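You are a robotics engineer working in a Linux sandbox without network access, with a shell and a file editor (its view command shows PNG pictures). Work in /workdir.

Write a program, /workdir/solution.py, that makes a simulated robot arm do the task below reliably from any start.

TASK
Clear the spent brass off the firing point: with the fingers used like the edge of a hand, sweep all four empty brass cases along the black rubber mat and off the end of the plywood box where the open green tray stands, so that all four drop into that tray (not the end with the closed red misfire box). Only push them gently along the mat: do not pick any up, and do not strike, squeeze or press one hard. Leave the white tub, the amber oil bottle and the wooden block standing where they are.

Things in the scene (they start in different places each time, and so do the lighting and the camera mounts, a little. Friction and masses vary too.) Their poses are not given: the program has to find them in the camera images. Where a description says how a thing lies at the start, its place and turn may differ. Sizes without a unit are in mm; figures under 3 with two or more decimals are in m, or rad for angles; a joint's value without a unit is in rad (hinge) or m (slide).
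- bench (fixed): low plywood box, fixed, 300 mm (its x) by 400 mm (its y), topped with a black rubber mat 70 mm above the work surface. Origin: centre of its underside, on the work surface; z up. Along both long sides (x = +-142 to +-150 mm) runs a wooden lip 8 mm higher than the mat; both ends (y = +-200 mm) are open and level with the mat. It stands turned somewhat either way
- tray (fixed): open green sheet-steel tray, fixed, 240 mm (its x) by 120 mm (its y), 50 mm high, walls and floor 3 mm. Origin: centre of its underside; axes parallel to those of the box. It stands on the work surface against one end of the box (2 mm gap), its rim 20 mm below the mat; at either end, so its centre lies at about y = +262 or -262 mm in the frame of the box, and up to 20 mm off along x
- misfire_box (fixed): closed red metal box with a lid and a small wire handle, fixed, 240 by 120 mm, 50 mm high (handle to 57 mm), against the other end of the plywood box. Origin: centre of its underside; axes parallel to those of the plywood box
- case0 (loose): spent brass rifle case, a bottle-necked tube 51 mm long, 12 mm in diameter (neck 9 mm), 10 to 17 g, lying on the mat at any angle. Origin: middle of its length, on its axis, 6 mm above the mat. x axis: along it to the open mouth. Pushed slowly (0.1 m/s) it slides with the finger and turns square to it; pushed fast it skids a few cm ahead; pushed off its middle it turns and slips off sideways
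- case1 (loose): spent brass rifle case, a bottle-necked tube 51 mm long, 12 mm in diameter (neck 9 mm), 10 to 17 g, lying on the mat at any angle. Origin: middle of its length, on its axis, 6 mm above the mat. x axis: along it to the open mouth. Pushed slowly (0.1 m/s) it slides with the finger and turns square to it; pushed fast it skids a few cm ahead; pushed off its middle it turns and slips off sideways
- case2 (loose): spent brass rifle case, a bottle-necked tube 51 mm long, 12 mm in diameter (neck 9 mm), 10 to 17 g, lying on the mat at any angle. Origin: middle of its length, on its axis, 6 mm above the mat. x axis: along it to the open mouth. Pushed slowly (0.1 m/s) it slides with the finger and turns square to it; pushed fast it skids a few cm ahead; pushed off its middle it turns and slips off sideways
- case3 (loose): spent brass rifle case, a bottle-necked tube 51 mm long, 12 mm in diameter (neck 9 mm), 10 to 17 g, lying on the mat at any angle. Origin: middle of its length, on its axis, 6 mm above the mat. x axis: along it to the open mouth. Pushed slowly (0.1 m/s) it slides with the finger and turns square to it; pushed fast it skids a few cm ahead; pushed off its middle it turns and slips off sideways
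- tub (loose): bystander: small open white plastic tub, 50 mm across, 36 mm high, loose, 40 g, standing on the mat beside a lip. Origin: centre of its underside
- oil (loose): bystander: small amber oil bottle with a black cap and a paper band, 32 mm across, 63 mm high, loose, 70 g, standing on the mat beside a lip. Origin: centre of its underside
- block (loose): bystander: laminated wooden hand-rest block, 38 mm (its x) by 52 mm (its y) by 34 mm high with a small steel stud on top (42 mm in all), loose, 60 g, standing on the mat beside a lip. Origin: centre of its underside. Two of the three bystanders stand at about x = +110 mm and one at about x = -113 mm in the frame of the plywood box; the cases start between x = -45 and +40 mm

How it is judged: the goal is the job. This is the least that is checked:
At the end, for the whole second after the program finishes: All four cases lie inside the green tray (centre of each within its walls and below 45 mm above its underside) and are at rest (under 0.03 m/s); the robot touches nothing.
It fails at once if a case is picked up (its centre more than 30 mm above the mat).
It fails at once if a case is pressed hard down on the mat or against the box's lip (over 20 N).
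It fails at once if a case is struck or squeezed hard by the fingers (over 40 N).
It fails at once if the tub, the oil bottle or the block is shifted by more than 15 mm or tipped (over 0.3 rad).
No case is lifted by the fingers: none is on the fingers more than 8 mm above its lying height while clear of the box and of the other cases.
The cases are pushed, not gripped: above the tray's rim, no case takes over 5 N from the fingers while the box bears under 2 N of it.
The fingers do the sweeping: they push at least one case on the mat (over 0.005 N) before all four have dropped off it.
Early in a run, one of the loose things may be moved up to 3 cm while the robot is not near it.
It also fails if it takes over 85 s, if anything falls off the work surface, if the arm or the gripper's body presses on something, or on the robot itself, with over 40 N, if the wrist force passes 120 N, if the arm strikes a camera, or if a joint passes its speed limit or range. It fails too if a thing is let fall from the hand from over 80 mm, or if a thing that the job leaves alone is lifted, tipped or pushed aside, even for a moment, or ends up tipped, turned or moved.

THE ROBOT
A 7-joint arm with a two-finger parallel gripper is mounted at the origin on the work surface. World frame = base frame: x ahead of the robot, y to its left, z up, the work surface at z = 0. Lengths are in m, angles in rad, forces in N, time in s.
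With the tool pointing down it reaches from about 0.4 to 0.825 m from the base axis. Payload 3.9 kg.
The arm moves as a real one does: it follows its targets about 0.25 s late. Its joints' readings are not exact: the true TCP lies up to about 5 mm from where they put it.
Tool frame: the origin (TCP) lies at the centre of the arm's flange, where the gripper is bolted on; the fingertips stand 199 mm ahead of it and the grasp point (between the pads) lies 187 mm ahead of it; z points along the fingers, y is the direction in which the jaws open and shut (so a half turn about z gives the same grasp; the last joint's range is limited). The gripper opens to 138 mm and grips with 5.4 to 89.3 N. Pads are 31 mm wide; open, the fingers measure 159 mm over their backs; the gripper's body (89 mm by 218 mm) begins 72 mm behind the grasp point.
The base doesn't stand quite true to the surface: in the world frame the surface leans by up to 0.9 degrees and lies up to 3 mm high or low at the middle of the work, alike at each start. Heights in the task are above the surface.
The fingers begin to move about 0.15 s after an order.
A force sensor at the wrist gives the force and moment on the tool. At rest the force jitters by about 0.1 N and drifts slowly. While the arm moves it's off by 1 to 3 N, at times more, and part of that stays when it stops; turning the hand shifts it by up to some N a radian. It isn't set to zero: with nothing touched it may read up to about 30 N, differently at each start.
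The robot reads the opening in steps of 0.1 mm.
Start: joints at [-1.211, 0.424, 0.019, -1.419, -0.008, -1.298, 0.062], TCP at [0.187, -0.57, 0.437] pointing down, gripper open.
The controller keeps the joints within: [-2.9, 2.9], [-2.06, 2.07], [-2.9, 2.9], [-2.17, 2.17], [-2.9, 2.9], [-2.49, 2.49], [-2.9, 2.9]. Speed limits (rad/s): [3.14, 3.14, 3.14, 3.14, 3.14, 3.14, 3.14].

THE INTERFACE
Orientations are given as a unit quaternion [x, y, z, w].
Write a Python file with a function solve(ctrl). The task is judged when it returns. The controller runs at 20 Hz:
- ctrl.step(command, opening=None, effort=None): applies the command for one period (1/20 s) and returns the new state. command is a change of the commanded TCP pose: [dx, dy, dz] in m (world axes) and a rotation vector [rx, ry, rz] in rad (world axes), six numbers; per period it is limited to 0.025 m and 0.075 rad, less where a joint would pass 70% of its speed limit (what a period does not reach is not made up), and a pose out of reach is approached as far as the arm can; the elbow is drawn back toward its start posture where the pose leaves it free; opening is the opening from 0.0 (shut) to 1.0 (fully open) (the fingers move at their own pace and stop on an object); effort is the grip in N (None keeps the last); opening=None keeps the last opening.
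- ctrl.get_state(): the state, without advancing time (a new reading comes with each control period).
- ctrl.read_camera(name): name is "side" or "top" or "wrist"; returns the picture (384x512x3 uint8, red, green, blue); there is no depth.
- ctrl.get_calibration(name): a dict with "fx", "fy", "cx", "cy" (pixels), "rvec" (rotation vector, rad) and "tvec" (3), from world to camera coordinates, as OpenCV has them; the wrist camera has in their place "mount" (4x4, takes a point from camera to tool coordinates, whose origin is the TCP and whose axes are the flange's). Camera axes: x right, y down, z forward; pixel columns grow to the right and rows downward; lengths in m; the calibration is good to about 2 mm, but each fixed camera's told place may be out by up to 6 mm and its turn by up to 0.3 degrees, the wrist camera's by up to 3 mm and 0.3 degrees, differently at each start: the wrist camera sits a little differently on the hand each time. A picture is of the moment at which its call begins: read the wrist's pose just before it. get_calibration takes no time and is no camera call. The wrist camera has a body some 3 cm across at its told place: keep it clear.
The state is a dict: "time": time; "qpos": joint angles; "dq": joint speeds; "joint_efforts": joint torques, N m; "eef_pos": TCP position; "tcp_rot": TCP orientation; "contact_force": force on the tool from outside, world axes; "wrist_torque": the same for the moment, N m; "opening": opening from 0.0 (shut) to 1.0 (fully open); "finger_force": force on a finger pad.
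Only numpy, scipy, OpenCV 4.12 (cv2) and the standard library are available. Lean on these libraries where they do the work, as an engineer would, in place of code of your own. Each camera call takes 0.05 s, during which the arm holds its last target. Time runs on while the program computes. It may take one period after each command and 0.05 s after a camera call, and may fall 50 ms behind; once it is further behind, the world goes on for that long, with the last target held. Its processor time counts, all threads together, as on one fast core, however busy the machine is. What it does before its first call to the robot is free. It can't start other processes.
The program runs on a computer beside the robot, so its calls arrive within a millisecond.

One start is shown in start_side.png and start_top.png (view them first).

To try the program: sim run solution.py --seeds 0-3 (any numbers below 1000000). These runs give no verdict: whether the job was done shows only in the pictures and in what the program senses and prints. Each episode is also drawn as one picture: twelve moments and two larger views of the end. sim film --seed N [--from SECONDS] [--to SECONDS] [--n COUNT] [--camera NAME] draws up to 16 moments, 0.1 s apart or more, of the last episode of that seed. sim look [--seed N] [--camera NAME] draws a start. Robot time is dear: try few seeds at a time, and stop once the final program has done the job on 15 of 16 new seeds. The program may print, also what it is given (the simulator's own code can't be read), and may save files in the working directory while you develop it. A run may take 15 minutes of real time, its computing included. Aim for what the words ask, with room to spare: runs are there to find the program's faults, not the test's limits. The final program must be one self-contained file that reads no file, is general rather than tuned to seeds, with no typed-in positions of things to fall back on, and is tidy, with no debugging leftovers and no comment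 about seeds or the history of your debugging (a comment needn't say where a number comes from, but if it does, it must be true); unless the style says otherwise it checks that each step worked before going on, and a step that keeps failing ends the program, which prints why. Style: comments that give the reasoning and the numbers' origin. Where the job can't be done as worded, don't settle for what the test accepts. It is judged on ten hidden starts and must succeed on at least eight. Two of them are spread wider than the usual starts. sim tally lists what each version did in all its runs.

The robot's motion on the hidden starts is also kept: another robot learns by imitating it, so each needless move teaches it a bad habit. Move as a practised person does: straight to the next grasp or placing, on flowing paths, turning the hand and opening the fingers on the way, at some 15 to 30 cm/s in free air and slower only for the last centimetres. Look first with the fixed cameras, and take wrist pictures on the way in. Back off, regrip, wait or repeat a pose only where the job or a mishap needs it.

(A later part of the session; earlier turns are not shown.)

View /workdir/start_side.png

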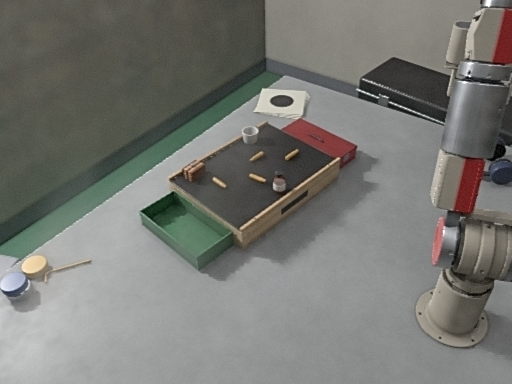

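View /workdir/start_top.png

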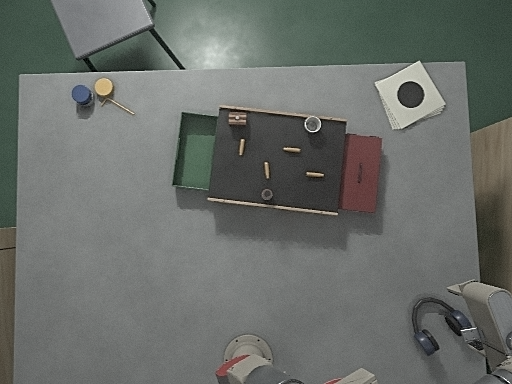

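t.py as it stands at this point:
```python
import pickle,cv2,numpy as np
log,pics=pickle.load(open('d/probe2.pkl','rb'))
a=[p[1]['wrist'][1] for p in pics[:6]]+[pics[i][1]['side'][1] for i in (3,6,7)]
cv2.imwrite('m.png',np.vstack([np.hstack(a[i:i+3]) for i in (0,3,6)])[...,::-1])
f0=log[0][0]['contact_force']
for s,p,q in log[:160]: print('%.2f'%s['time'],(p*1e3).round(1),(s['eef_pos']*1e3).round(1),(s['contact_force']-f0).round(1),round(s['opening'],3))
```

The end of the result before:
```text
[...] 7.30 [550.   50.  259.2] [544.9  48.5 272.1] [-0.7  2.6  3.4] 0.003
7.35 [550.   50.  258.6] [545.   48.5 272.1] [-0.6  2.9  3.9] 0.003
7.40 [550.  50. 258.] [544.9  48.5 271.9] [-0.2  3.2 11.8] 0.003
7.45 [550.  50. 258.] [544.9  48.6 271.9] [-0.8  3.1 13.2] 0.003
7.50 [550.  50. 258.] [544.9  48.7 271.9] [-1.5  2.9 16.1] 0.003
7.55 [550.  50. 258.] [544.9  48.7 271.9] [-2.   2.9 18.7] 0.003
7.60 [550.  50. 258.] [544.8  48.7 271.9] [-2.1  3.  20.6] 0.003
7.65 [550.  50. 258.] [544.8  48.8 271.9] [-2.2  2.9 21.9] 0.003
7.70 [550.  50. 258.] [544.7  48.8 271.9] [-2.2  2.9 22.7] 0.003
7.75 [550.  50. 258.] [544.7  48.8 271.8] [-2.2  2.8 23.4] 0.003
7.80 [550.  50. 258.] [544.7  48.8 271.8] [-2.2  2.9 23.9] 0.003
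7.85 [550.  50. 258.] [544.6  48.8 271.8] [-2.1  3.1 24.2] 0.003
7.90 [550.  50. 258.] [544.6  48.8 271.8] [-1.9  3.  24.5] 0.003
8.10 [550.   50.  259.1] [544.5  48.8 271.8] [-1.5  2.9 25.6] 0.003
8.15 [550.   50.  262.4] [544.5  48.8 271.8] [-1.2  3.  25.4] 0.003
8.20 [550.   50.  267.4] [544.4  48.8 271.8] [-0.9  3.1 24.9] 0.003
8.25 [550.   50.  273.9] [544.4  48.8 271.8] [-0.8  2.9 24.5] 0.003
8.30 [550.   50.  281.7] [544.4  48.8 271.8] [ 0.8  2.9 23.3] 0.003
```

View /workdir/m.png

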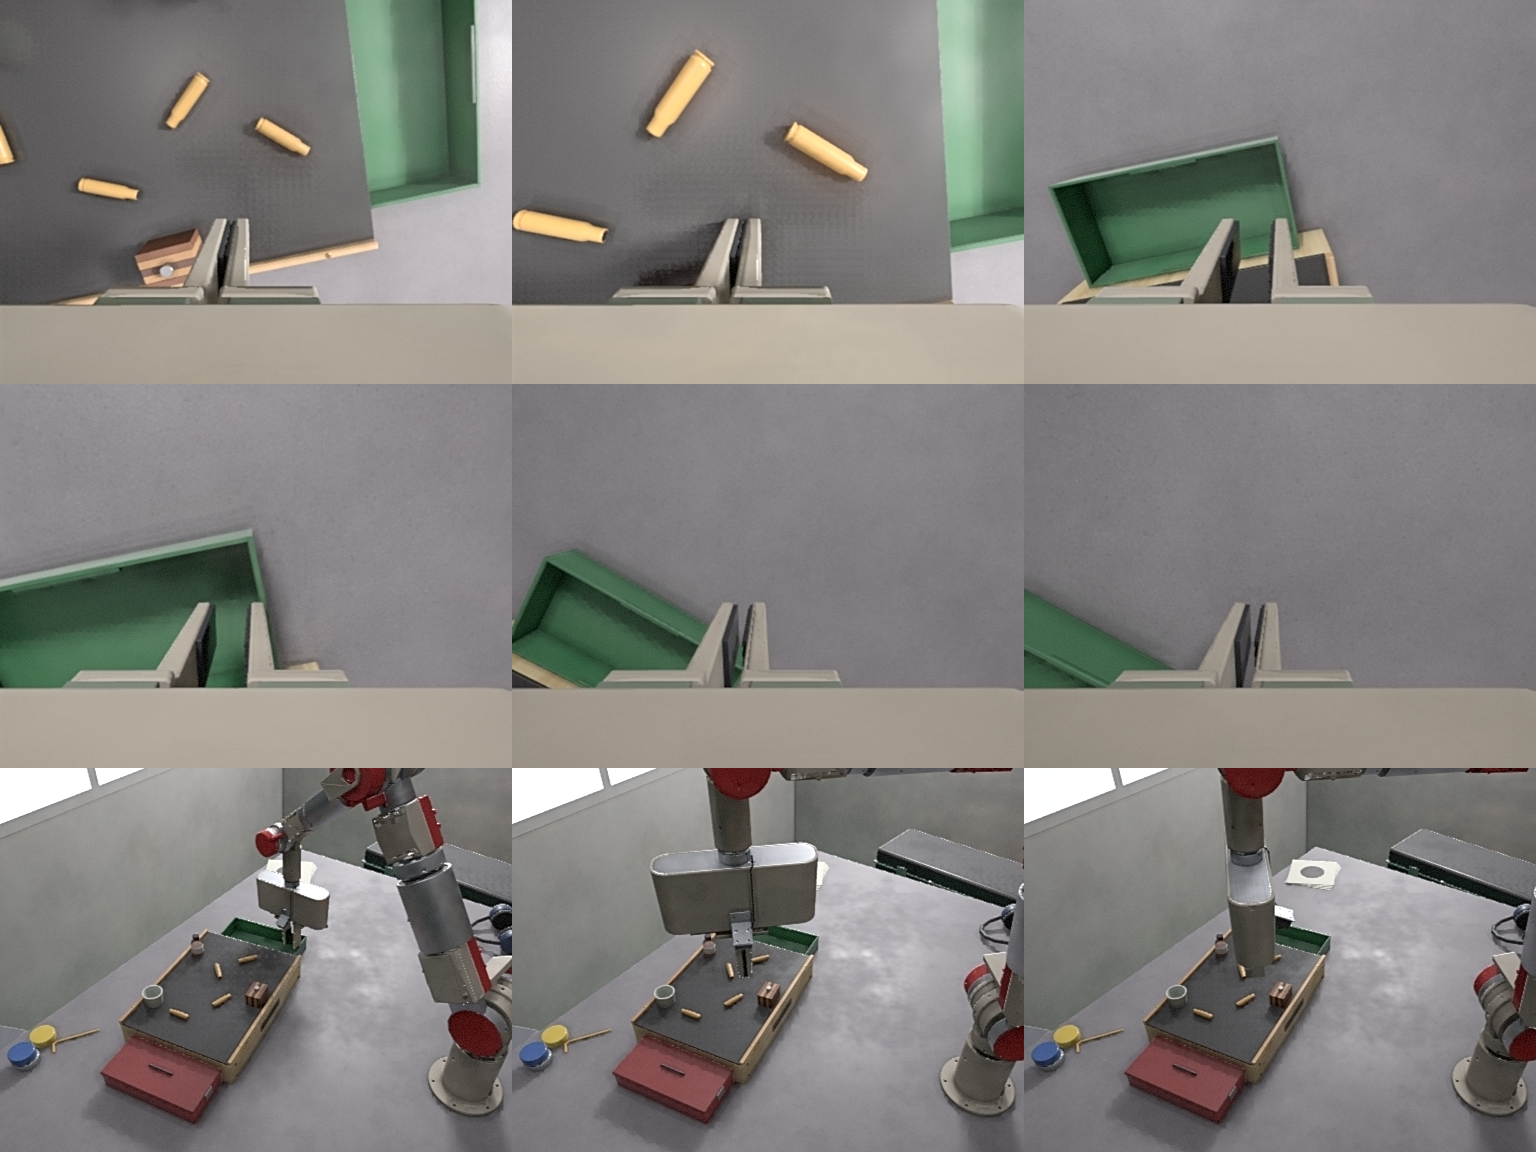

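```bash
cd /workdir; cat > t.py <<'E'
import pickle,cv2,numpy as np
from scipy.spatial.transform import Rotation as Ro
log,pics=pickle.load(open('d/probe2.pkl','rb'))
z=lambda im,x,y,w,h,k:cv2.resize(im[y:y+h,x:x+w],None,fx=k,fy=k,interpolation=cv2.INTER_CUBIC)
a=[z(pics[1][1]['wrist'][1],150,195,160,120,4),z(pics[2][1]['wrist'][1],150,195,160,120,4),z(pics[6][1]['side'][1],180,130,120,90,16/3),z(pics[7][1]['side'][1],180,130,120,90,16/3)]
cv2.imwrite('m.png',np.vstack([np.hstack(a[:2]),np.hstack(a[2:])])[...,::-1])
np.set_printoptions(suppress=True,linewidth=200)
for i in range(6,len(log),3):
  s,p,q=log[i]; _,p5,q5=log[i-5]
  if s['time']<24: print('%.2f'%s['time'],((s['eef_pos']-p5)*1e3).round(1),((Ro.from_quat(s['tcp_rot'])*Ro.from_quat(q5).inv()).as_rotvec()*1e3).round(0),s['qpos'].round(3))
E
python3 t.py; python3 -c "import matplotlib"
```

View /workdir/m.png

```text
0.35 [-2.   0.1  3. ] [-7.  0. -3.] [-1.206  0.426  0.026 -1.433 -0.006 -1.291  0.058]
0.50 [-9.   0.   6.2] [-13.   3. -15.] [-1.198  0.405  0.022 -1.46  -0.01  -1.28   0.056]
0.65 [-7.   1.7  8.1] [-16.   1. -11.] [-1.169  0.376  0.027 -1.503 -0.011 -1.263  0.05 ]
0.80 [-4.2  2.9  8.7] [-16.  -1.  -7.] [-1.13   0.342  0.036 -1.557 -0.012 -1.24   0.045]
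0.95 [-5.   2.3  9. ] [-17.  -1.  -9.] [-1.087  0.304  0.048 -1.619 -0.015 -1.216  0.043]
1.10 [-4.1  2.4  9.2] [-17.  -4.  -7.] [-1.032  0.264  0.065 -1.683 -0.017 -1.19   0.042]
1.25 [-3.6  2.2  9.5] [-17.  -5.  -7.] [-0.968  0.226  0.087 -1.745 -0.02  -1.166  0.05 ]
1.40 [-3.3  1.9  9.6] [-16.  -7.  -7.] [-0.896  0.191  0.114 -1.801 -0.023 -1.142  0.065]
1.55 [-3.1  1.5  9.7] [-16.  -9.  -8.] [-0.818  0.164  0.146 -1.849 -0.026 -1.122  0.088]
1.70 [-3.1  0.8  9.8] [-15. -10.  -8.] [-0.736  0.146  0.181 -1.884 -0.03  -1.103  0.116]
1.85 [-3.2  0.1  9.9] [-14. -12.  -9.] [-0.651  0.14   0.218 -1.906 -0.037 -1.087  0.149]
2.00 [-4.2 -0.2 12.1] [-16. -17. -10.] [-0.566  0.141  0.254 -1.914 -0.046 -1.075  0.183]
2.15 [-6.1  0.9 11.5] [-15. -15.  -7.] [-0.48   0.154  0.286 -1.914 -0.058 -1.065  0.215]
2.30 [-9.2  3.2  9.7] [-13.  -3.  -2.] [-0.396  0.178  0.313 -1.903 -0.073 -1.068  0.244]
2.45 [-9.7  1.9  9.9] [-13.  -8.  -4.] [-0.324  0.208  0.333 -1.877 -0.089 -1.062  0.266]
2.60 [-9.8  1.3 10.2] [-12. -14.  -5.] [-0.26   0.24   0.346 -1.847 -0.105 -1.059  0.282]
2.75 [-10.6   0.6  10.3] [-10. -16.  -7.] [-0.205  0.27   0.352 -1.816 -0.118 -1.061  0.291]
2.90 [-11.2   0.1  10.5] [ -9. -16.  -8.] [-0.16   0.296  0.353 -1.786 -0.128 -1.067  0.294]
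3.05 [-9.7  0.3 10.3] [ -6. -17. -10.] [-0.128  0.318  0.35  -1.76  -0.133 -1.07   0.294]
3.20 [-8.9 -2.9  9.6] [ -7. -15. -16.] [-0.106  0.331  0.334 -1.745 -0.133 -1.073  0.29 ]
3.35 [-7.2 -4.9  9.2] [-11. -15. -18.] [-0.09   0.336  0.311 -1.737 -0.131 -1.074  0.284]
3.50 [-6.7 -8.6  9. ] [-11. -13. -26.] [-0.08   0.339  0.29  -1.733 -0.123 -1.076  0.277]
3.80 [-6.8 -2.2  8.9] [ -8. -12. -14.] [-0.055  0.341  0.271 -1.728 -0.114 -1.077  0.268]
3.95 [-6.2  0.5  7.3] [ -7. -15. -10.] [-0.041  0.345  0.259 -1.728 -0.11  -1.068  0.265]
4.10 [-3.8  0.7  8.6] [ -5. -23. -10.] [-0.029  0.354  0.244 -1.73  -0.108 -1.048  0.263]
4.25 [-4.9 -0.6  7.4] [ -6. -18. -12.] [-0.018  0.369  0.227 -1.748 -0.107 -1.019  0.261]
4.40 [-6.1 -1.8  7.3] [ -7. -12. -14.] [-0.007  0.388  0.21  -1.767 -0.106 -0.987  0.26 ]
4.55 [-6.1 -2.7  8.3] [ -7. -13. -15.] [ 0.004  0.406  0.194 -1.783 -0.105 -0.95   0.259]
4.70 [-6.1 -3.6  9.9] [ -6. -13. -17.] [ 0.013  0.421  0.181 -1.794 -0.103 -0.923  0.257]
4.85 [-6.1 -3.  11.3] [ -6. -14. -16.] [ 0.022  0.429  0.169 -1.799 -0.099 -0.909  0.253]
5.00 [-6.2  0.   9.9] [ -4. -15. -10.] [ 0.034  0.432  0.161 -1.799 -0.095 -0.904  0.248]
5.15 [-6.9  3.1  8.9] [ -4. -14.  -5.] [ 0.048  0.434  0.15  -1.799 -0.089 -0.901  0.244]
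5.30 [-7.8  3.4  8.1] [ -6. -13.  -4.] [ 0.058  0.436  0.138 -1.799 -0.084 -0.901  0.239]
5.45 [-7.8  0.4  7.4] [ -7. -12.  -9.] [ 0.061  0.438  0.127 -1.799 -0.08  -0.899  0.234]
5.60 [-7.6 -2.8  7.6] [ -7. -12. -15.] [ 0.063  0.441  0.117 -1.799 -0.076 -0.895  0.23 ]
5.75 [-7.3 -5.9  7.8] [ -7. -12. -21.] [ 0.064  0.445  0.108 -1.799 -0.072 -0.891  0.227]
5.90 [-7.3 -3.6  8. ] [ -7. -11. -17.] [ 0.074  0.448  0.1   -1.798 -0.067 -0.888  0.223]
6.05 [-6.5 -1.8  8.7] [ -6. -15. -14.] [ 0.082  0.451  0.093 -1.797 -0.064 -0.883  0.22 ]
6.20 [-6.4 -1.4  8.8] [ -7. -15. -13.] [ 0.089  0.454  0.085 -1.797 -0.06  -0.879  0.216]
6.35 [-6.2 -1.4  9. ] [ -7. -15. -13.] [ 0.094  0.457  0.078 -1.797 -0.057 -0.875  0.213]
6.50 [-6.  -1.4  9.2] [ -6. -16. -13.] [ 0.099  0.461  0.072 -1.797 -0.054 -0.871  0.21 ]
6.65 [-5.8 -1.5  9.3] [ -6. -16. -13.] [ 0.103  0.464  0.066 -1.797 -0.05  -0.867  0.207]
6.80 [-5.5 -1.5  9.5] [ -6. -17. -13.] [ 0.107  0.467  0.06  -1.797 -0.047 -0.863  0.204]
6.95 [-5.2 -1.5  9.7] [ -6. -18. -14.] [ 0.111  0.47   0.054 -1.797 -0.044 -0.86   0.202]
7.10 [-5.  -1.5 10. ] [ -6. -18. -14.] [ 0.115  0.473  0.049 -1.797 -0.042 -0.856  0.199]
7.25 [-4.9 -1.5  9.9] [ -6. -19. -14.] [ 0.119  0.476  0.044 -1.798 -0.039 -0.85   0.197]
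7.40 [-5.1 -1.5 10.9] [ -6. -19. -14.] [ 0.122  0.478  0.039 -1.798 -0.037 -0.849  0.196]
7.55 [-5.1 -1.3 12.7] [ -7. -20. -13.] [ 0.127  0.478  0.034 -1.798 -0.035 -0.848  0.193]
7.70 [-5.3 -1.2 13.9] [ -7. -20. -12.] [ 0.13   0.479  0.03  -1.797 -0.033 -0.847  0.19 ]
7.85 [-5.4 -1.2 13.8] [ -7. -21. -12.] [ 0.133  0.479  0.026 -1.797 -0.03  -0.847  0.188]
8.15 [-5.5 -1.2 13.8] [ -8. -22. -12.] [ 0.138  0.479  0.02  -1.797 -0.027 -0.846  0.185]
8.30 [-5.6 -1.2 13.8] [ -7. -22. -12.] [ 0.139  0.48   0.018 -1.797 -0.026 -0.846  0.184]
8.45 [-9.7 -2.4  7.4] [ -9.   4. -17.] [ 0.138  0.475  0.018 -1.795 -0.021 -0.877  0.184]
8.60 [-6.8 -2.   8.1] [ -7.  -9. -16.] [ 0.139  0.447  0.016 -1.768 -0.02  -0.919  0.181]
8.75 [-6.9 -2.   5.3] [ -8.  -8. -16.] [ 0.14   0.418  0.014 -1.74  -0.018 -0.978  0.179]
8.90 [-6.7 -2.   1.9] [ -8.  -9. -16.] [ 0.141  0.394  0.013 -1.712 -0.016 -1.028  0.177]
9.05 [-6.5 -1.9  1.1] [ -7. -11. -15.] [ 0.142  0.38   0.012 -1.694 -0.015 -1.057  0.175]
9.20 [-6.5 -1.7  5.6] [ -7. -13. -14.] [ 0.144  0.375  0.01  -1.687 -0.014 -1.069  0.174]
9.35 [-6.5 -1.6  7.7] [ -7. -14. -14.] [ 0.146  0.373  0.008 -1.684 -0.013 -1.072  0.173]
9.50 [-6.5 -1.7  8.5] [ -7. -14. -14.] [ 0.147  0.373  0.005 -1.682 -0.012 -1.074  0.172]
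9.65 [-6.4 -3.1  9.2] [ -7. -15. -26.] [ 0.148  0.373 -0.    -1.681 -0.01  -1.074  0.182]
9.80 [-6.6 -2.9 10.6] [ -7. -17. -33.] [ 0.149  0.373 -0.014 -1.678 -0.005 -1.075  0.215]
9.95 [-7.2 -0.6 12.9] [ -7. -20. -30.] [ 0.15   0.373 -0.036 -1.673  0.003 -1.077  0.273]
10.10 [-7.3  2.2 13.3] [ -8. -20. -25.] [ 0.147  0.379 -0.062 -1.665  0.015 -1.08   0.353]
10.25 [-7.1  1.7 13.4] [-10. -18. -25.] [ 0.137  0.387 -0.095 -1.654  0.028 -1.084  0.451]
10.40 [-6.8  2.  13.4] [-12. -16. -22.] [ 0.124  0.399 -0.129 -1.641  0.043 -1.089  0.561]
10.55 [-6.6  2.4 13.4] [-13. -13. -20.] [ 0.108  0.413 -0.163 -1.624  0.059 -1.096  0.678]
10.70 [-6.3  2.9 13.3] [-14. -11. -16.] [ 0.09   0.428 -0.196 -1.606  0.075 -1.104  0.798]
10.85 [-6.2  3.3 13.3] [-15.  -8. -12.] [ 0.071  0.444 -0.224 -1.586  0.091 -1.113  0.914]
11.00 [-6.3  2.8 13.3] [-15.  -6. -10.] [ 0.049  0.46  -0.247 -1.566  0.105 -1.122  1.022]
11.15 [-6.9  0.5 13.3] [-15.  -4.  -9.] [ 0.024  0.473 -0.264 -1.548  0.116 -1.13   1.116]
11.30 [-7.2  0.3 13.4] [-15.  -2.  -5.] [ 0.005  0.483 -0.273 -1.535  0.123 -1.136  1.191]
11.45 [-7.4  0.9 13.4] [-15.  -2.   1.] [-0.009  0.489 -0.273 -1.526  0.124 -1.14   1.24 ]
11.60 [-7.9 -1.4 11.9] [-15.   1.  -6.] [-0.022  0.492 -0.27  -1.524  0.122 -1.141  1.265]
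11.75 [-6.8 -1.7 10.5] [-14.   4. -12.] [-0.031  0.492 -0.256 -1.524  0.115 -1.141  1.277]
12.05 [-4.9 -1.8  8.8] [-15.   7. -13.] [-0.047  0.492 -0.232 -1.524  0.102 -1.141  1.289]
12.20 [-4.3 -1.9  8.2] [-16.   6. -13.] [-0.051  0.492 -0.225 -1.525  0.098 -1.139  1.292]
12.35 [-5.3 -1.8  5.9] [-15.   6. -13.] [-0.057  0.492 -0.216 -1.535  0.094 -1.128  1.295]
12.50 [-6.4 -1.7  8.6] [-15.   1. -13.] [-0.064  0.493 -0.205 -1.551  0.091 -1.105  1.298]
12.65 [-6.5 -1.6  8.6] [-15.   2. -13.] [-0.071  0.505 -0.194 -1.571  0.089 -1.074  1.3  ]
12.80 [-6.4 -1.6  8.3] [-15.   5. -13.] [-0.078  0.52  -0.184 -1.592  0.087 -1.04   1.301]
12.95 [-6.3 -1.6  9. ] [-15.   6. -13.] [-0.085  0.535 -0.174 -1.609  0.085 -1.009  1.303]
13.10 [-6.4 -1.6 10.5] [-15.   7. -13.] [-0.091  0.544 -0.165 -1.621  0.083 -0.988  1.306]
13.25 [-6.3 -1.7 11. ] [-15.   7. -13.] [-0.096  0.547 -0.157 -1.627  0.079 -0.978  1.309]
13.40 [-6.3 -1.7  9.6] [-15.   7. -13.] [-0.101  0.547 -0.149 -1.63   0.074 -0.974  1.313]
13.55 [-6.3 -1.7  8.6] [-15.   8. -13.] [-0.105  0.547 -0.142 -1.631  0.07  -0.973  1.316]
13.70 [-6.3 -1.6  7.6] [-15.   8. -13.] [-0.11   0.547 -0.136 -1.633  0.066 -0.972  1.32 ]
13.85 [-6.3 -1.6  7.6] [-15.   8. -13.] [-0.114  0.547 -0.13  -1.636  0.062 -0.969  1.323]
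14.00 [-6.3 -1.6  8.2] [-15.   8. -13.] [-0.118  0.547 -0.124 -1.638  0.059 -0.965  1.326]
14.15 [-6.4 -1.6  8.7] [-15.   7. -13.] [-0.122  0.547 -0.118 -1.641  0.055 -0.961  1.329]
14.30 [-6.4 -1.6  9.3] [-15.   6. -13.] [-0.125  0.547 -0.113 -1.644  0.052 -0.957  1.331]
14.45 [-6.5 -1.6 10. ] [-15.   5. -13.] [-0.129  0.547 -0.108 -1.647  0.05  -0.953  1.334]
14.60 [-6.5 -1.6 10.1] [-15.   4. -13.] [-0.132  0.548 -0.103 -1.649  0.047 -0.948  1.336]
14.75 [-6.5 -1.6  9.4] [-15.   6. -13.] [-0.135  0.55  -0.099 -1.652  0.044 -0.944  1.338]
14.90 [-6.4 -1.6  9.1] [-15.   6. -13.] [-0.138  0.553 -0.095 -1.654  0.042 -0.94   1.34 ]
15.05 [-6.4 -1.6  8.9] [-15.   7. -13.] [-0.14   0.554 -0.091 -1.657  0.039 -0.936  1.342]
15.20 [-6.4 -1.6  8.9] [-15.   7. -13.] [-0.143  0.556 -0.087 -1.659  0.037 -0.932  1.344]
15.35 [-6.4 -1.6  8.8] [-15.   7. -13.] [-0.145  0.557 -0.083 -1.661  0.035 -0.928  1.346]
15.50 [-6.4 -1.6  8.8] [-15.   7. -13.] [-0.148  0.559 -0.08  -1.663  0.033 -0.924  1.348]
15.65 [-6.4 -1.6  8.9] [-15.   7. -13.] [-0.15   0.56  -0.077 -1.666  0.031 -0.921  1.349]
15.80 [-6.4 -1.6  8.9] [-15.   7. -13.] [-0.152  0.562 -0.074 -1.668  0.03  -0.917  1.351]
15.95 [-6.4 -1.6  8.8] [-15.   7. -13.] [-0.154  0.564 -0.071 -1.67   0.028 -0.913  1.352]
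16.10 [-6.4 -1.6  8.9] [-15.   7. -13.] [-0.156  0.565 -0.068 -1.672  0.026 -0.909  1.354]
16.25 [-6.4 -1.6  8.9] [-15.   7. -13.] [-0.157  0.567 -0.066 -1.674  0.025 -0.905  1.355]
16.40 [-6.4 -1.6  8.9] [-15.   7. -13.] [-0.159  0.569 -0.064 -1.676  0.023 -0.901  1.356]
16.55 [-6.4 -1.6  8.9] [-15.   7. -13.] [-0.16   0.571 -0.061 -1.678  0.022 -0.897  1.357]
16.70 [-6.4 -1.6  8.9] [-15.   7. -13.] [-0.162  0.573 -0.059 -1.68   0.021 -0.893  1.358]
16.85 [-6.4 -1.6  8.9] [-15.   7. -13.] [-0.163  0.575 -0.057 -1.682  0.02  -0.889  1.36 ]
17.00 [-6.4 -1.6  8.9] [-15.   7. -13.] [-0.164  0.577 -0.056 -1.684  0.019 -0.886  1.361]
17.15 [-6.4 -1.6  9. ] [-15.   7. -13.] [-0.166  0.579 -0.054 -1.685  0.018 -0.882  1.361]
17.30 [-6.4 -1.6  9.4] [-15.   7. -13.] [-0.167  0.579 -0.052 -1.686  0.016 -0.88   1.362]
17.45 [-6.4 -1.6  9.2] [-15.   7. -13.] [-0.168  0.579 -0.051 -1.687  0.015 -0.88   1.363]
17.75 [-6.4 -1.6  9. ] [-15.   7. -13.] [-0.169  0.579 -0.048 -1.687  0.014 -0.88   1.365]
17.90 [-6.5 -1.6  9.2] [-15.  10. -12.] [-0.17   0.579 -0.048 -1.687  0.013 -0.883  1.364]
18.05 [-10.6  -0.8   9.1] [-10.  30. -12.] [-0.171  0.564 -0.047 -1.681  0.012 -0.924  1.365]
18.20 [-7.2 -1.5 10.7] [-14.  13. -12.] [-0.171  0.531 -0.045 -1.653  0.008 -0.968  1.366]
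18.35 [-7.1 -1.5  7.6] [-14.  13. -12.] [-0.173  0.499 -0.043 -1.622  0.006 -1.031  1.368]
18.50 [-7.  -1.6  3.7] [-14.  12. -12.] [-0.174  0.473 -0.041 -1.593  0.003 -1.085  1.37 ]
18.65 [-6.8 -1.6  1.4] [-14.  10. -13.] [-0.176  0.459 -0.039 -1.575  0.001 -1.115  1.371]
18.80 [-6.7 -1.6  5.6] [-14.   9. -13.] [-0.177  0.454 -0.037 -1.568  0.    -1.126  1.373]
18.95 [-6.6 -1.6  7.7] [-14.   8. -13.] [-0.178  0.452 -0.035 -1.565 -0.001 -1.13   1.374]
19.10 [-6.4 -1.7  8.5] [-15.   7. -13.] [-0.18   0.451 -0.033 -1.564 -0.001 -1.131  1.374]
19.25 [-5.7 -2.8  9.7] [-15.   6.  -0.] [-0.185  0.451 -0.029 -1.56  -0.003 -1.133  1.358]
19.40 [-4.9 -0.2 13.4] [-17.  -1.  13.] [-0.197  0.452 -0.019 -1.549 -0.009 -1.137  1.309]
19.55 [-4.9  0.6 14.2] [-17.  -2.  14.] [-0.226  0.462 -0.003 -1.529 -0.017 -1.145  1.228]
19.70 [-4.8  1.  14.4] [-18.  -3.  12.] [-0.265  0.478  0.018 -1.502 -0.027 -1.155  1.121]
19.85 [-4.8  1.5 14.4] [-18.  -5.   9.] [-0.307  0.497  0.043 -1.468 -0.04  -1.167  0.998]
20.00 [-4.8  2.2 14.5] [-19.  -6.   5.] [-0.351  0.519  0.068 -1.431 -0.054 -1.182  0.87 ]
20.15 [-5.1  2.7 14.5] [-19.  -8.   0.] [-0.391  0.541  0.092 -1.393 -0.068 -1.197  0.747]
20.30 [-6.2  1.9 14.5] [-19.  -9.  -8.] [-0.427  0.562  0.113 -1.357 -0.08  -1.212  0.639]
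20.45 [-8.7 -1.7 14.5] [-20. -10. -22.] [-0.457  0.579  0.126 -1.328 -0.09  -1.223  0.557]
20.60 [-9.2 -0.9 14.4] [-20. -11. -29.] [-0.469  0.589  0.132 -1.311 -0.093 -1.23   0.51 ]
20.75 [-7.   0.5 11.9] [-17.  -9. -18.] [-0.469  0.596  0.134 -1.304 -0.093 -1.232  0.49 ]
20.90 [-6.  -0.2 10.2] [-16.  -7. -12.] [-0.469  0.601  0.134 -1.301 -0.093 -1.233  0.483]
21.20 [-6.6 -2.2  9.1] [-15.  -6. -14.] [-0.466  0.603  0.124 -1.299 -0.088 -1.233  0.478]
21.35 [-6.5 -2.   8.2] [-15.  -4. -14.] [-0.464  0.605  0.12  -1.299 -0.086 -1.233  0.477]
21.50 [-5.1 -2.5  9.1] [-17.  -9. -14.] [-0.461  0.61   0.115 -1.3   -0.084 -1.222  0.476]
21.65 [-4.7 -2.2  7.6] [-17. -12. -13.] [-0.457  0.619  0.11  -1.318 -0.082 -1.191  0.475]
21.80 [-5.6 -1.9  7.1] [-16.  -7. -13.] [-0.454  0.631  0.104 -1.339 -0.08  -1.162  0.474]
21.95 [-5.9 -1.7  7.9] [-15.  -6. -13.] [-0.451  0.645  0.098 -1.358 -0.079 -1.131  0.474]
22.10 [-6.2 -1.7  9.3] [-15.  -5. -13.] [-0.448  0.657  0.093 -1.372 -0.077 -1.105  0.473]
22.25 [-6.3 -1.6 11. ] [-15.  -5. -13.] [-0.446  0.664  0.089 -1.38  -0.075 -1.09   0.472]
22.40 [-6.3 -1.7 10.4] [-15.  -6. -13.] [-0.444  0.667  0.086 -1.383 -0.074 -1.084  0.471]
22.55 [-6.3 -1.6  9.6] [-15.  -6. -13.] [-0.442  0.668  0.083 -1.383 -0.072 -1.082  0.47 ]
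22.70 [-6.4 -1.6  9.2] [-15.  -6. -13.] [-0.44   0.669  0.08  -1.383 -0.07  -1.082  0.468]
22.85 [-6.3 -1.6  8.5] [-15.  -6. -13.] [-0.439  0.67   0.078 -1.383 -0.069 -1.08   0.467]
23.00 [-6.2 -1.7  8.9] [-16.  -7. -13.] [-0.438  0.671  0.075 -1.384 -0.067 -1.077  0.466]
23.15 [-6.4 -1.6  8.7] [-15.  -6. -13.] [-0.436  0.673  0.073 -1.386 -0.066 -1.074  0.465]
23.30 [-6.4 -1.6  8.8] [-15.  -6. -13.] [-0.435  0.675  0.071 -1.387 -0.064 -1.07   0.464]
23.45 [-6.4 -1.6  8.8] [-15.  -6. -13.] [-0.434  0.677  0.069 -1.388 -0.063 -1.067  0.463]
23.60 [-6.4 -1.6  8.8] [-15.  -6. -13.] [-0.432  0.679  0.067 -1.39  -0.062 -1.064  0.462]
23.75 [-6.4 -1.6  8.8] [-15.  -6. -13.] [-0.431  0.681  0.065 -1.391 -0.061 -1.06   0.462]
23.90 [-6.4 -1.6  8.8] [-15.  -6. -13.] [-0.43   0.683  0.063 -1.393 -0.06  -1.057  0.461]
Traceback (most recent call last):
  File "<string>", line 1, in <module>
    import matplotlib
ModuleNotFoundError: No module named 'matplotlib'
```

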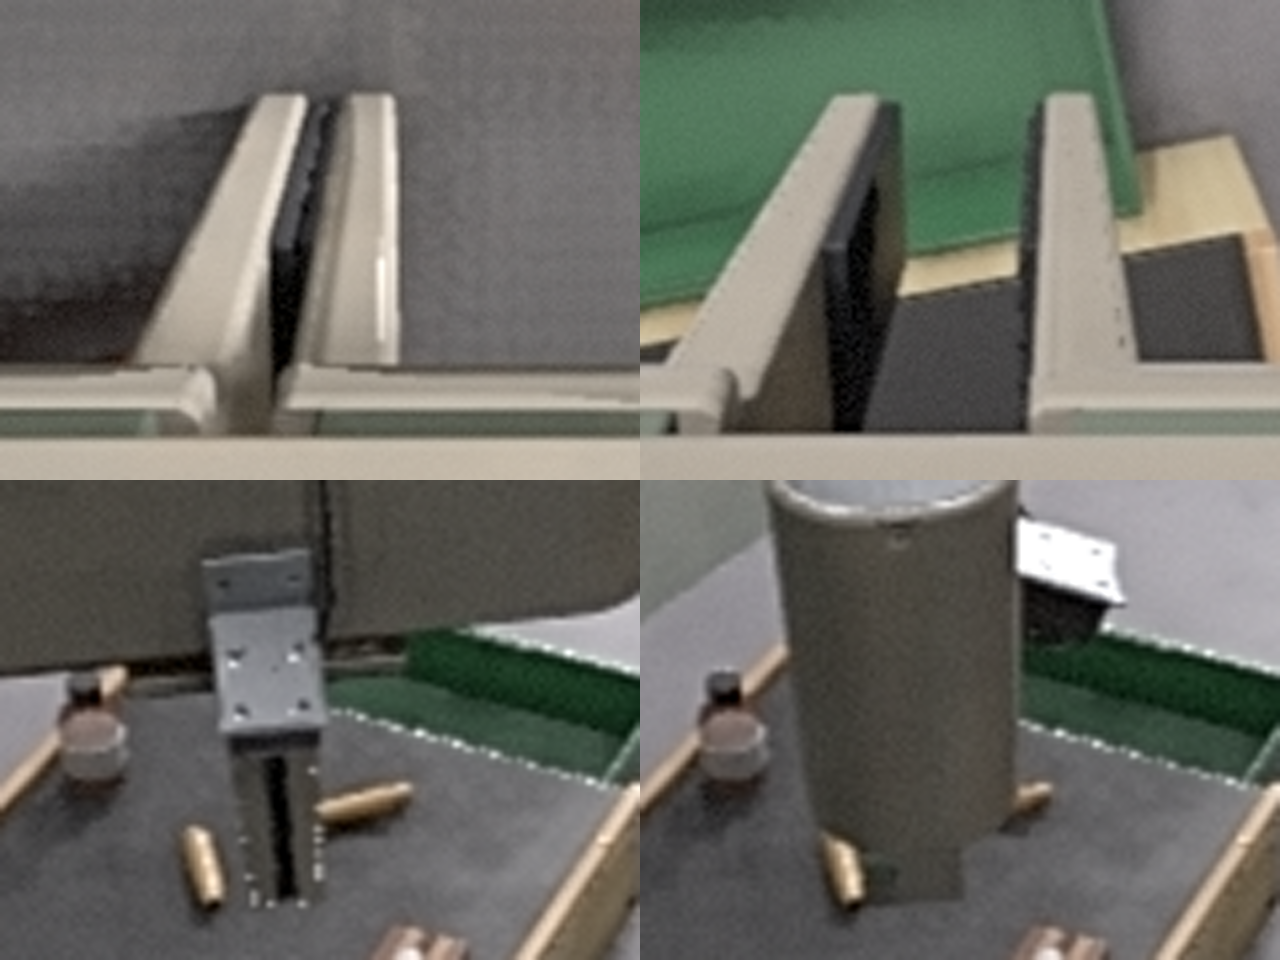

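```bash
cd /workdir; cat > probe3.py <<'E'
import numpy as np, cv2, pickle
from scipy.spatial.transform import Rotation as Ro
def down(yaw): return Ro.from_euler('z',yaw)*Ro.from_euler('x',np.pi)
def solve(ctrl):
    s=ctrl.get_state(); log=[]
    st={'p':np.array([.187,-.57,.437]),'R':Ro.from_quat(s['tcp_rot'])}
    st['R']=Ro.from_rotvec([-.015,-.001,-.013])*st['R']
    def go(p,R,op=None):
        s=ctrl.step(np.r_[p-st['p'],(R*st['R'].inv()).as_rotvec()],op)
        st['p']=p.copy(); st['R']=R; log.append((s,p.copy(),R.as_quat())); return s
    def move(p,yaw,T,op=None,w=0,trap=False):
        p0,R0=st['p'].copy(),st['R']; rv=(down(yaw)*R0.inv()).as_rotvec(); n=int(T*20); p=np.array(p)
        v=np.minimum(np.minimum(np.arange(1,n+1),np.arange(n,0,-1)),6 if trap else n); U=np.cumsum(v)/v.sum()
        for u in list(U)+[1]*w: s=go(p0+(p-p0)*u,Ro.from_rotvec(rv*u)*R0,op)
        return s
    for i in range(25): go(st['p'],st['R'],0.1)
    Z=.40
    move([.6,.1,Z+.05],0,3,0.0)
    move([.6,.1,Z],0,1,w=20)
    move([.6,-.2,Z],0,3.3,w=20,trap=True)
    move([.6,-.2,Z+.04],0,.6)
    move([.6,-.1,Z+.04],0,1)
    move([.6,-.1,Z],0,1,w=10)
    move([.64,-.06,Z],1.5,1.8,trap=True)
    move([.68,.2,Z],1.5,3,w=20,trap=True)
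    move([.55,.2,Z],1.5,2,w=20,trap=True)
    move([.5,-.1,Z],1.5,5,w=20,trap=True)
    pickle.dump(log,open('d/probe3.pkl','wb'))
E
sim run probe3.py --seeds 1; cat > plot.py <<'E'
import numpy as np,cv2
def plot(t,panels,fn='m.png',W=1800,H=220):
    out=[]
    cols=[(0,0,220),(0,150,0),(220,0,0),(0,150,200),(200,0,200),(150,150,0),(0,0,0)]
    t=np.array(t)
    for name,Y,*lim in panels:
        Y=np.array(Y).reshape(len(t),-1); im=np.full((H,W,3),255,np.uint8)
        lo,hi=lim if lim else (np.nanmin(Y),np.nanmax(Y)+1e-9)
        X=lambda t_:(t_-t[0])/(t[-1]-t[0])*(W-60)+50
        for k in range(int(t[0])+1,int(t[-1])+1):
            cv2.line(im,(int(X(k)),0),(int(X(k)),H),(225,)*3); cv2.putText(im,str(k),(int(X(k)),H-3),0,.35,(0,0,0))
        for v in np.linspace(lo,hi,5):
            y=int(H-10-(v-lo)/(hi-lo)*(H-20)); cv2.line(im,(50,y),(W,y),(215,)*3); cv2.putText(im,'%.3g'%v,(0,y+4),0,.4,(0,0,0))
        for j in range(Y.shape[1]):
            ok=np.isfinite(Y[:,j]); p=np.c_[X(t),H-10-(Y[:,j]-lo)/(hi-lo)*(H-20)][ok]
            cv2.polylines(im,[p.round().astype(np.int32)],False,cols[j],1,cv2.LINE_AA)
        cv2.putText(im,name,(60,22),0,.5,(0,0,0)); out.append(im)
    cv2.imwrite(fn,np.vstack(out))
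E
cat > t.py <<'E'
import pickle,numpy as np
from plot import plot
from scipy.spatial.transform import Rotation as Ro
log=pickle.load(open('d/probe3.pkl','rb'))
t=[l[0]['time'] for l in log]; P=np.array([l[0]['eef_pos'] for l in log]); C=np.array([l[1] for l in log])
R=Ro.from_quat([l[0]['tcp_rot'] for l in log]); Q=Ro.from_quat([l[2] for l in log])
i=np.maximum(np.arange(len(t))-5,0)
tip=P+R.apply([0,0,.199]); ct=C+Q.apply([0,0,.199])
print(P[20:25],R[24].as_quat(),R[24].as_euler('xyz'))
plot(t,[('cmd v',np.gradient(C,axis=0)*20),('err tcp',(P-C[i])*1e3,-8,8),('err tip',(tip-ct[i])*1e3,-8,8),('rot',(R*Q[i].inv()).as_rotvec()*1e3,-30,30),('dq',[l[0]['dq'] for l in log],-.3,.3),('F',[l[0]['contact_force']-log[20][0]['contact_force'] for l in log])])
E
python3 t.py
```

View /workdir/m.png

```text
seed 1: ran (29.75 s)
  peaks (forces smoothed over 0.04 s; joint_speed as a share of its limit): {'wrist_N': 3.15, 'joint_speed': 0.28}
seed 1 drawn, picture: /workdir/pics/film_4_1.png
1 run
[[ 0.19389359 -0.56850406  0.42779935]
 [ 0.19391365 -0.56848215  0.42753013]
 [ 0.19393297 -0.56848844  0.42781897]
 [ 0.19388795 -0.56850311  0.42772796]
 [ 0.19391739 -0.56847807  0.42758511]] [ 0.8139381  -0.58089505 -0.00394158 -0.00708367] [-3.13463979  0.01464667 -1.2396517 ]
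```

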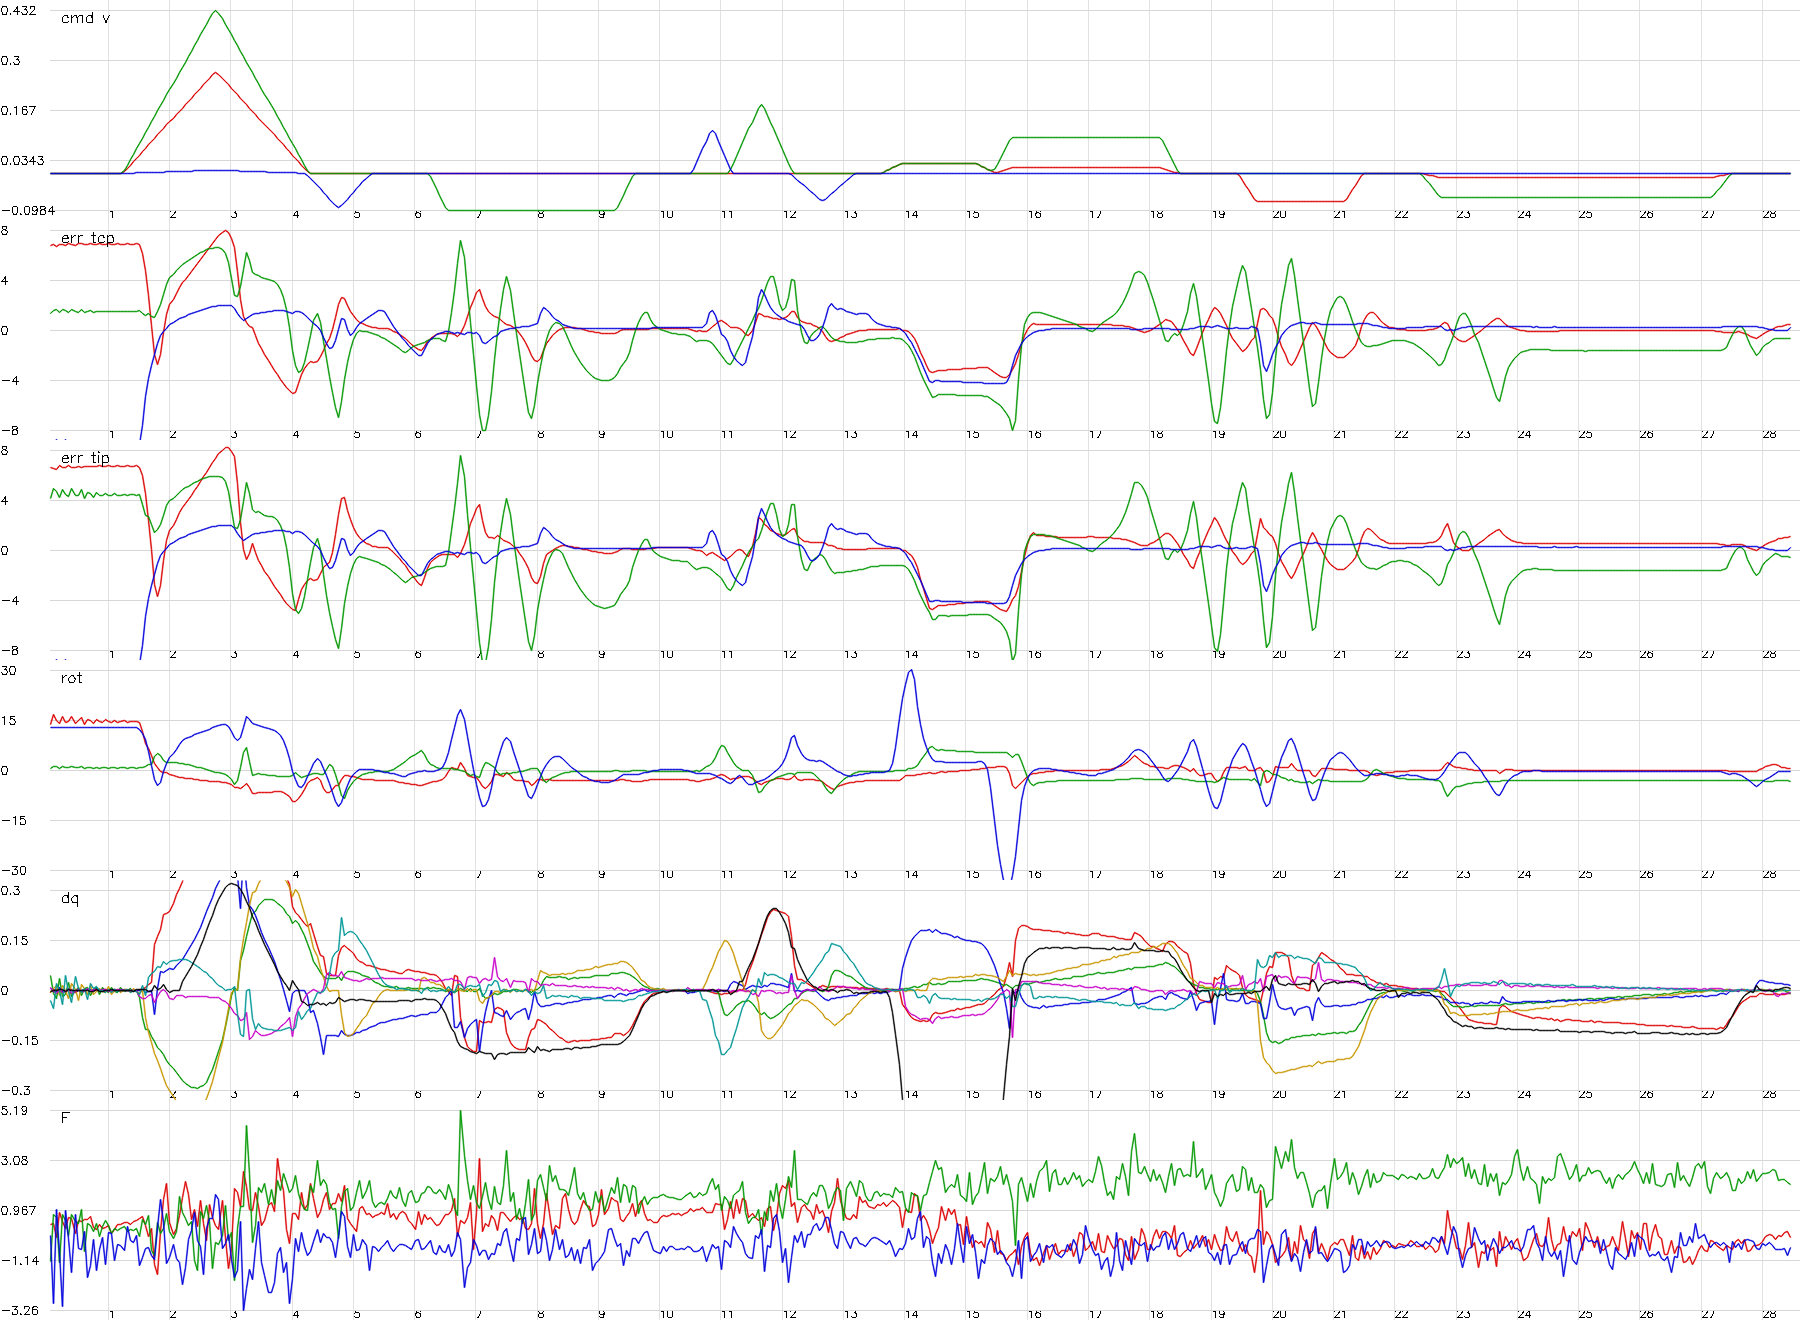

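```bash
cd /workdir; for s in $(seq 14 49); do sim look --seed $s --camera top >/dev/null; done; cat > t.py <<'E'
import pickle,numpy as np,cv2,glob
from scipy.spatial.transform import Rotation as Ro
from scipy.optimize import nnls
np.set_printoptions(suppress=True,linewidth=200,precision=3)
log=pickle.load(open('d/probe3.pkl','rb'))
P=np.array([l[0]['eef_pos'] for l in log]); C=np.array([l[1] for l in log])
y=Ro.from_quat([l[0]['tcp_rot'] for l in log]).as_euler('xyz')[:,2]; c=Ro.from_quat([l[2] for l in log]).as_euler('xyz')[:,2]
for a,b in [(P[:,0],C[:,0]),(P[:,1],C[:,1]),(P[:,2],C[:,2]),(y,c)]:
    A=np.array([b[i-np.arange(14)] for i in range(40,len(b))]); w=nnls(A,a[40:])[0]; print(w,w@np.arange(14)/w.sum())
log,pics=pickle.load(open('d/probe2.pkl','rb'))
rows=[]
for im in [pics[0][1]['wrist'][1], cv2.resize(pics[7][1]['side'][1][150:342,60:316],None,fx=2,fy=2)]+[cv2.resize(cv2.imread('pics/look_%d.png'%i)[90:282,130:386,::-1],None,fx=2,fy=2) for i in (8,10)]:
    h=cv2.cvtColor(im,cv2.COLOR_RGB2HSV)
    rows.append(np.hstack([im[...,::-1],cv2.applyColorMap(np.clip(h[...,0].astype(int)*8,0,255).astype(np.uint8),cv2.COLORMAP_JET)*(h[...,1:2]>50),cv2.applyColorMap(h[...,1],cv2.COLORMAP_JET)]))
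    m=(h[...,1]>70)&(h[...,2]>110)&(h[...,0]<35)&(h[...,0]>5)
    n,l,st,ce=cv2.connectedComponentsWithStats(m.astype(np.uint8))
    for k in range(1,n):
        if st[k,4]>100: print(ce[k].round(),st[k,4],np.percentile(h[l==k],[10,50,90],axis=0).T.ravel())
    print()
cv2.imwrite('m.png',np.vstack(rows))
E
python3 t.py
```

View /workdir/m.png

```text
[0.128 0.    0.    0.    0.729 0.    0.    0.    0.    0.    0.    0.    0.    0.142] 4.7670897003360855
[0.043 0.    0.    0.    0.103 0.853 0.    0.    0.    0.    0.    0.    0.    0.001] 4.694065284846814
[0.039 0.    0.    0.    0.26  0.527 0.    0.    0.    0.174 0.    0.    0.    0.   ] 5.2405373537685165
[0.    0.    0.22  0.084 0.183 0.373 0.    0.    0.    0.    0.    0.13  0.011 0.   ] 4.845559752018392
[187. 100.] 942 [ 17.   18.   18.   95.  113.  120.  145.1 232.  250. ]
[282. 136.] 827 [ 16.   17.   18.   88.  109.  116.4 143.  232.  255. ]
[  5. 149.] 300 [ 17.   18.   19.   86.  105.  114.1 158.7 233.  255. ]
[107. 189.] 787 [ 17.  18.  18.  97. 113. 122. 152. 237. 252.]
[171. 254.] 1211 [  9.  12.  14.  83.  93. 106. 143. 173. 225.]
[310. 255.] 978 [ 15.   16.   16.   74.   82.   89.  133.  224.5 253. ]
[168. 278.] 638 [ 10.   12.   14.   75.   88.   99.  136.  171.5 229. ]
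[ 82. 301.] 210 [ 15.   16.   16.   72.   79.   89.1 128.9 158.5 229. ]

[411. 187.] 787 [ 15.  16.  17.  73.  81.  91. 112. 122. 153.]
[320. 164.] 155 [ 16.  17.  17.  72.  85. 106. 118. 153. 182.]
[237. 191.] 133 [ 17.   17.   17.   73.2  91.  110.  115.2 142.  175.8]
```

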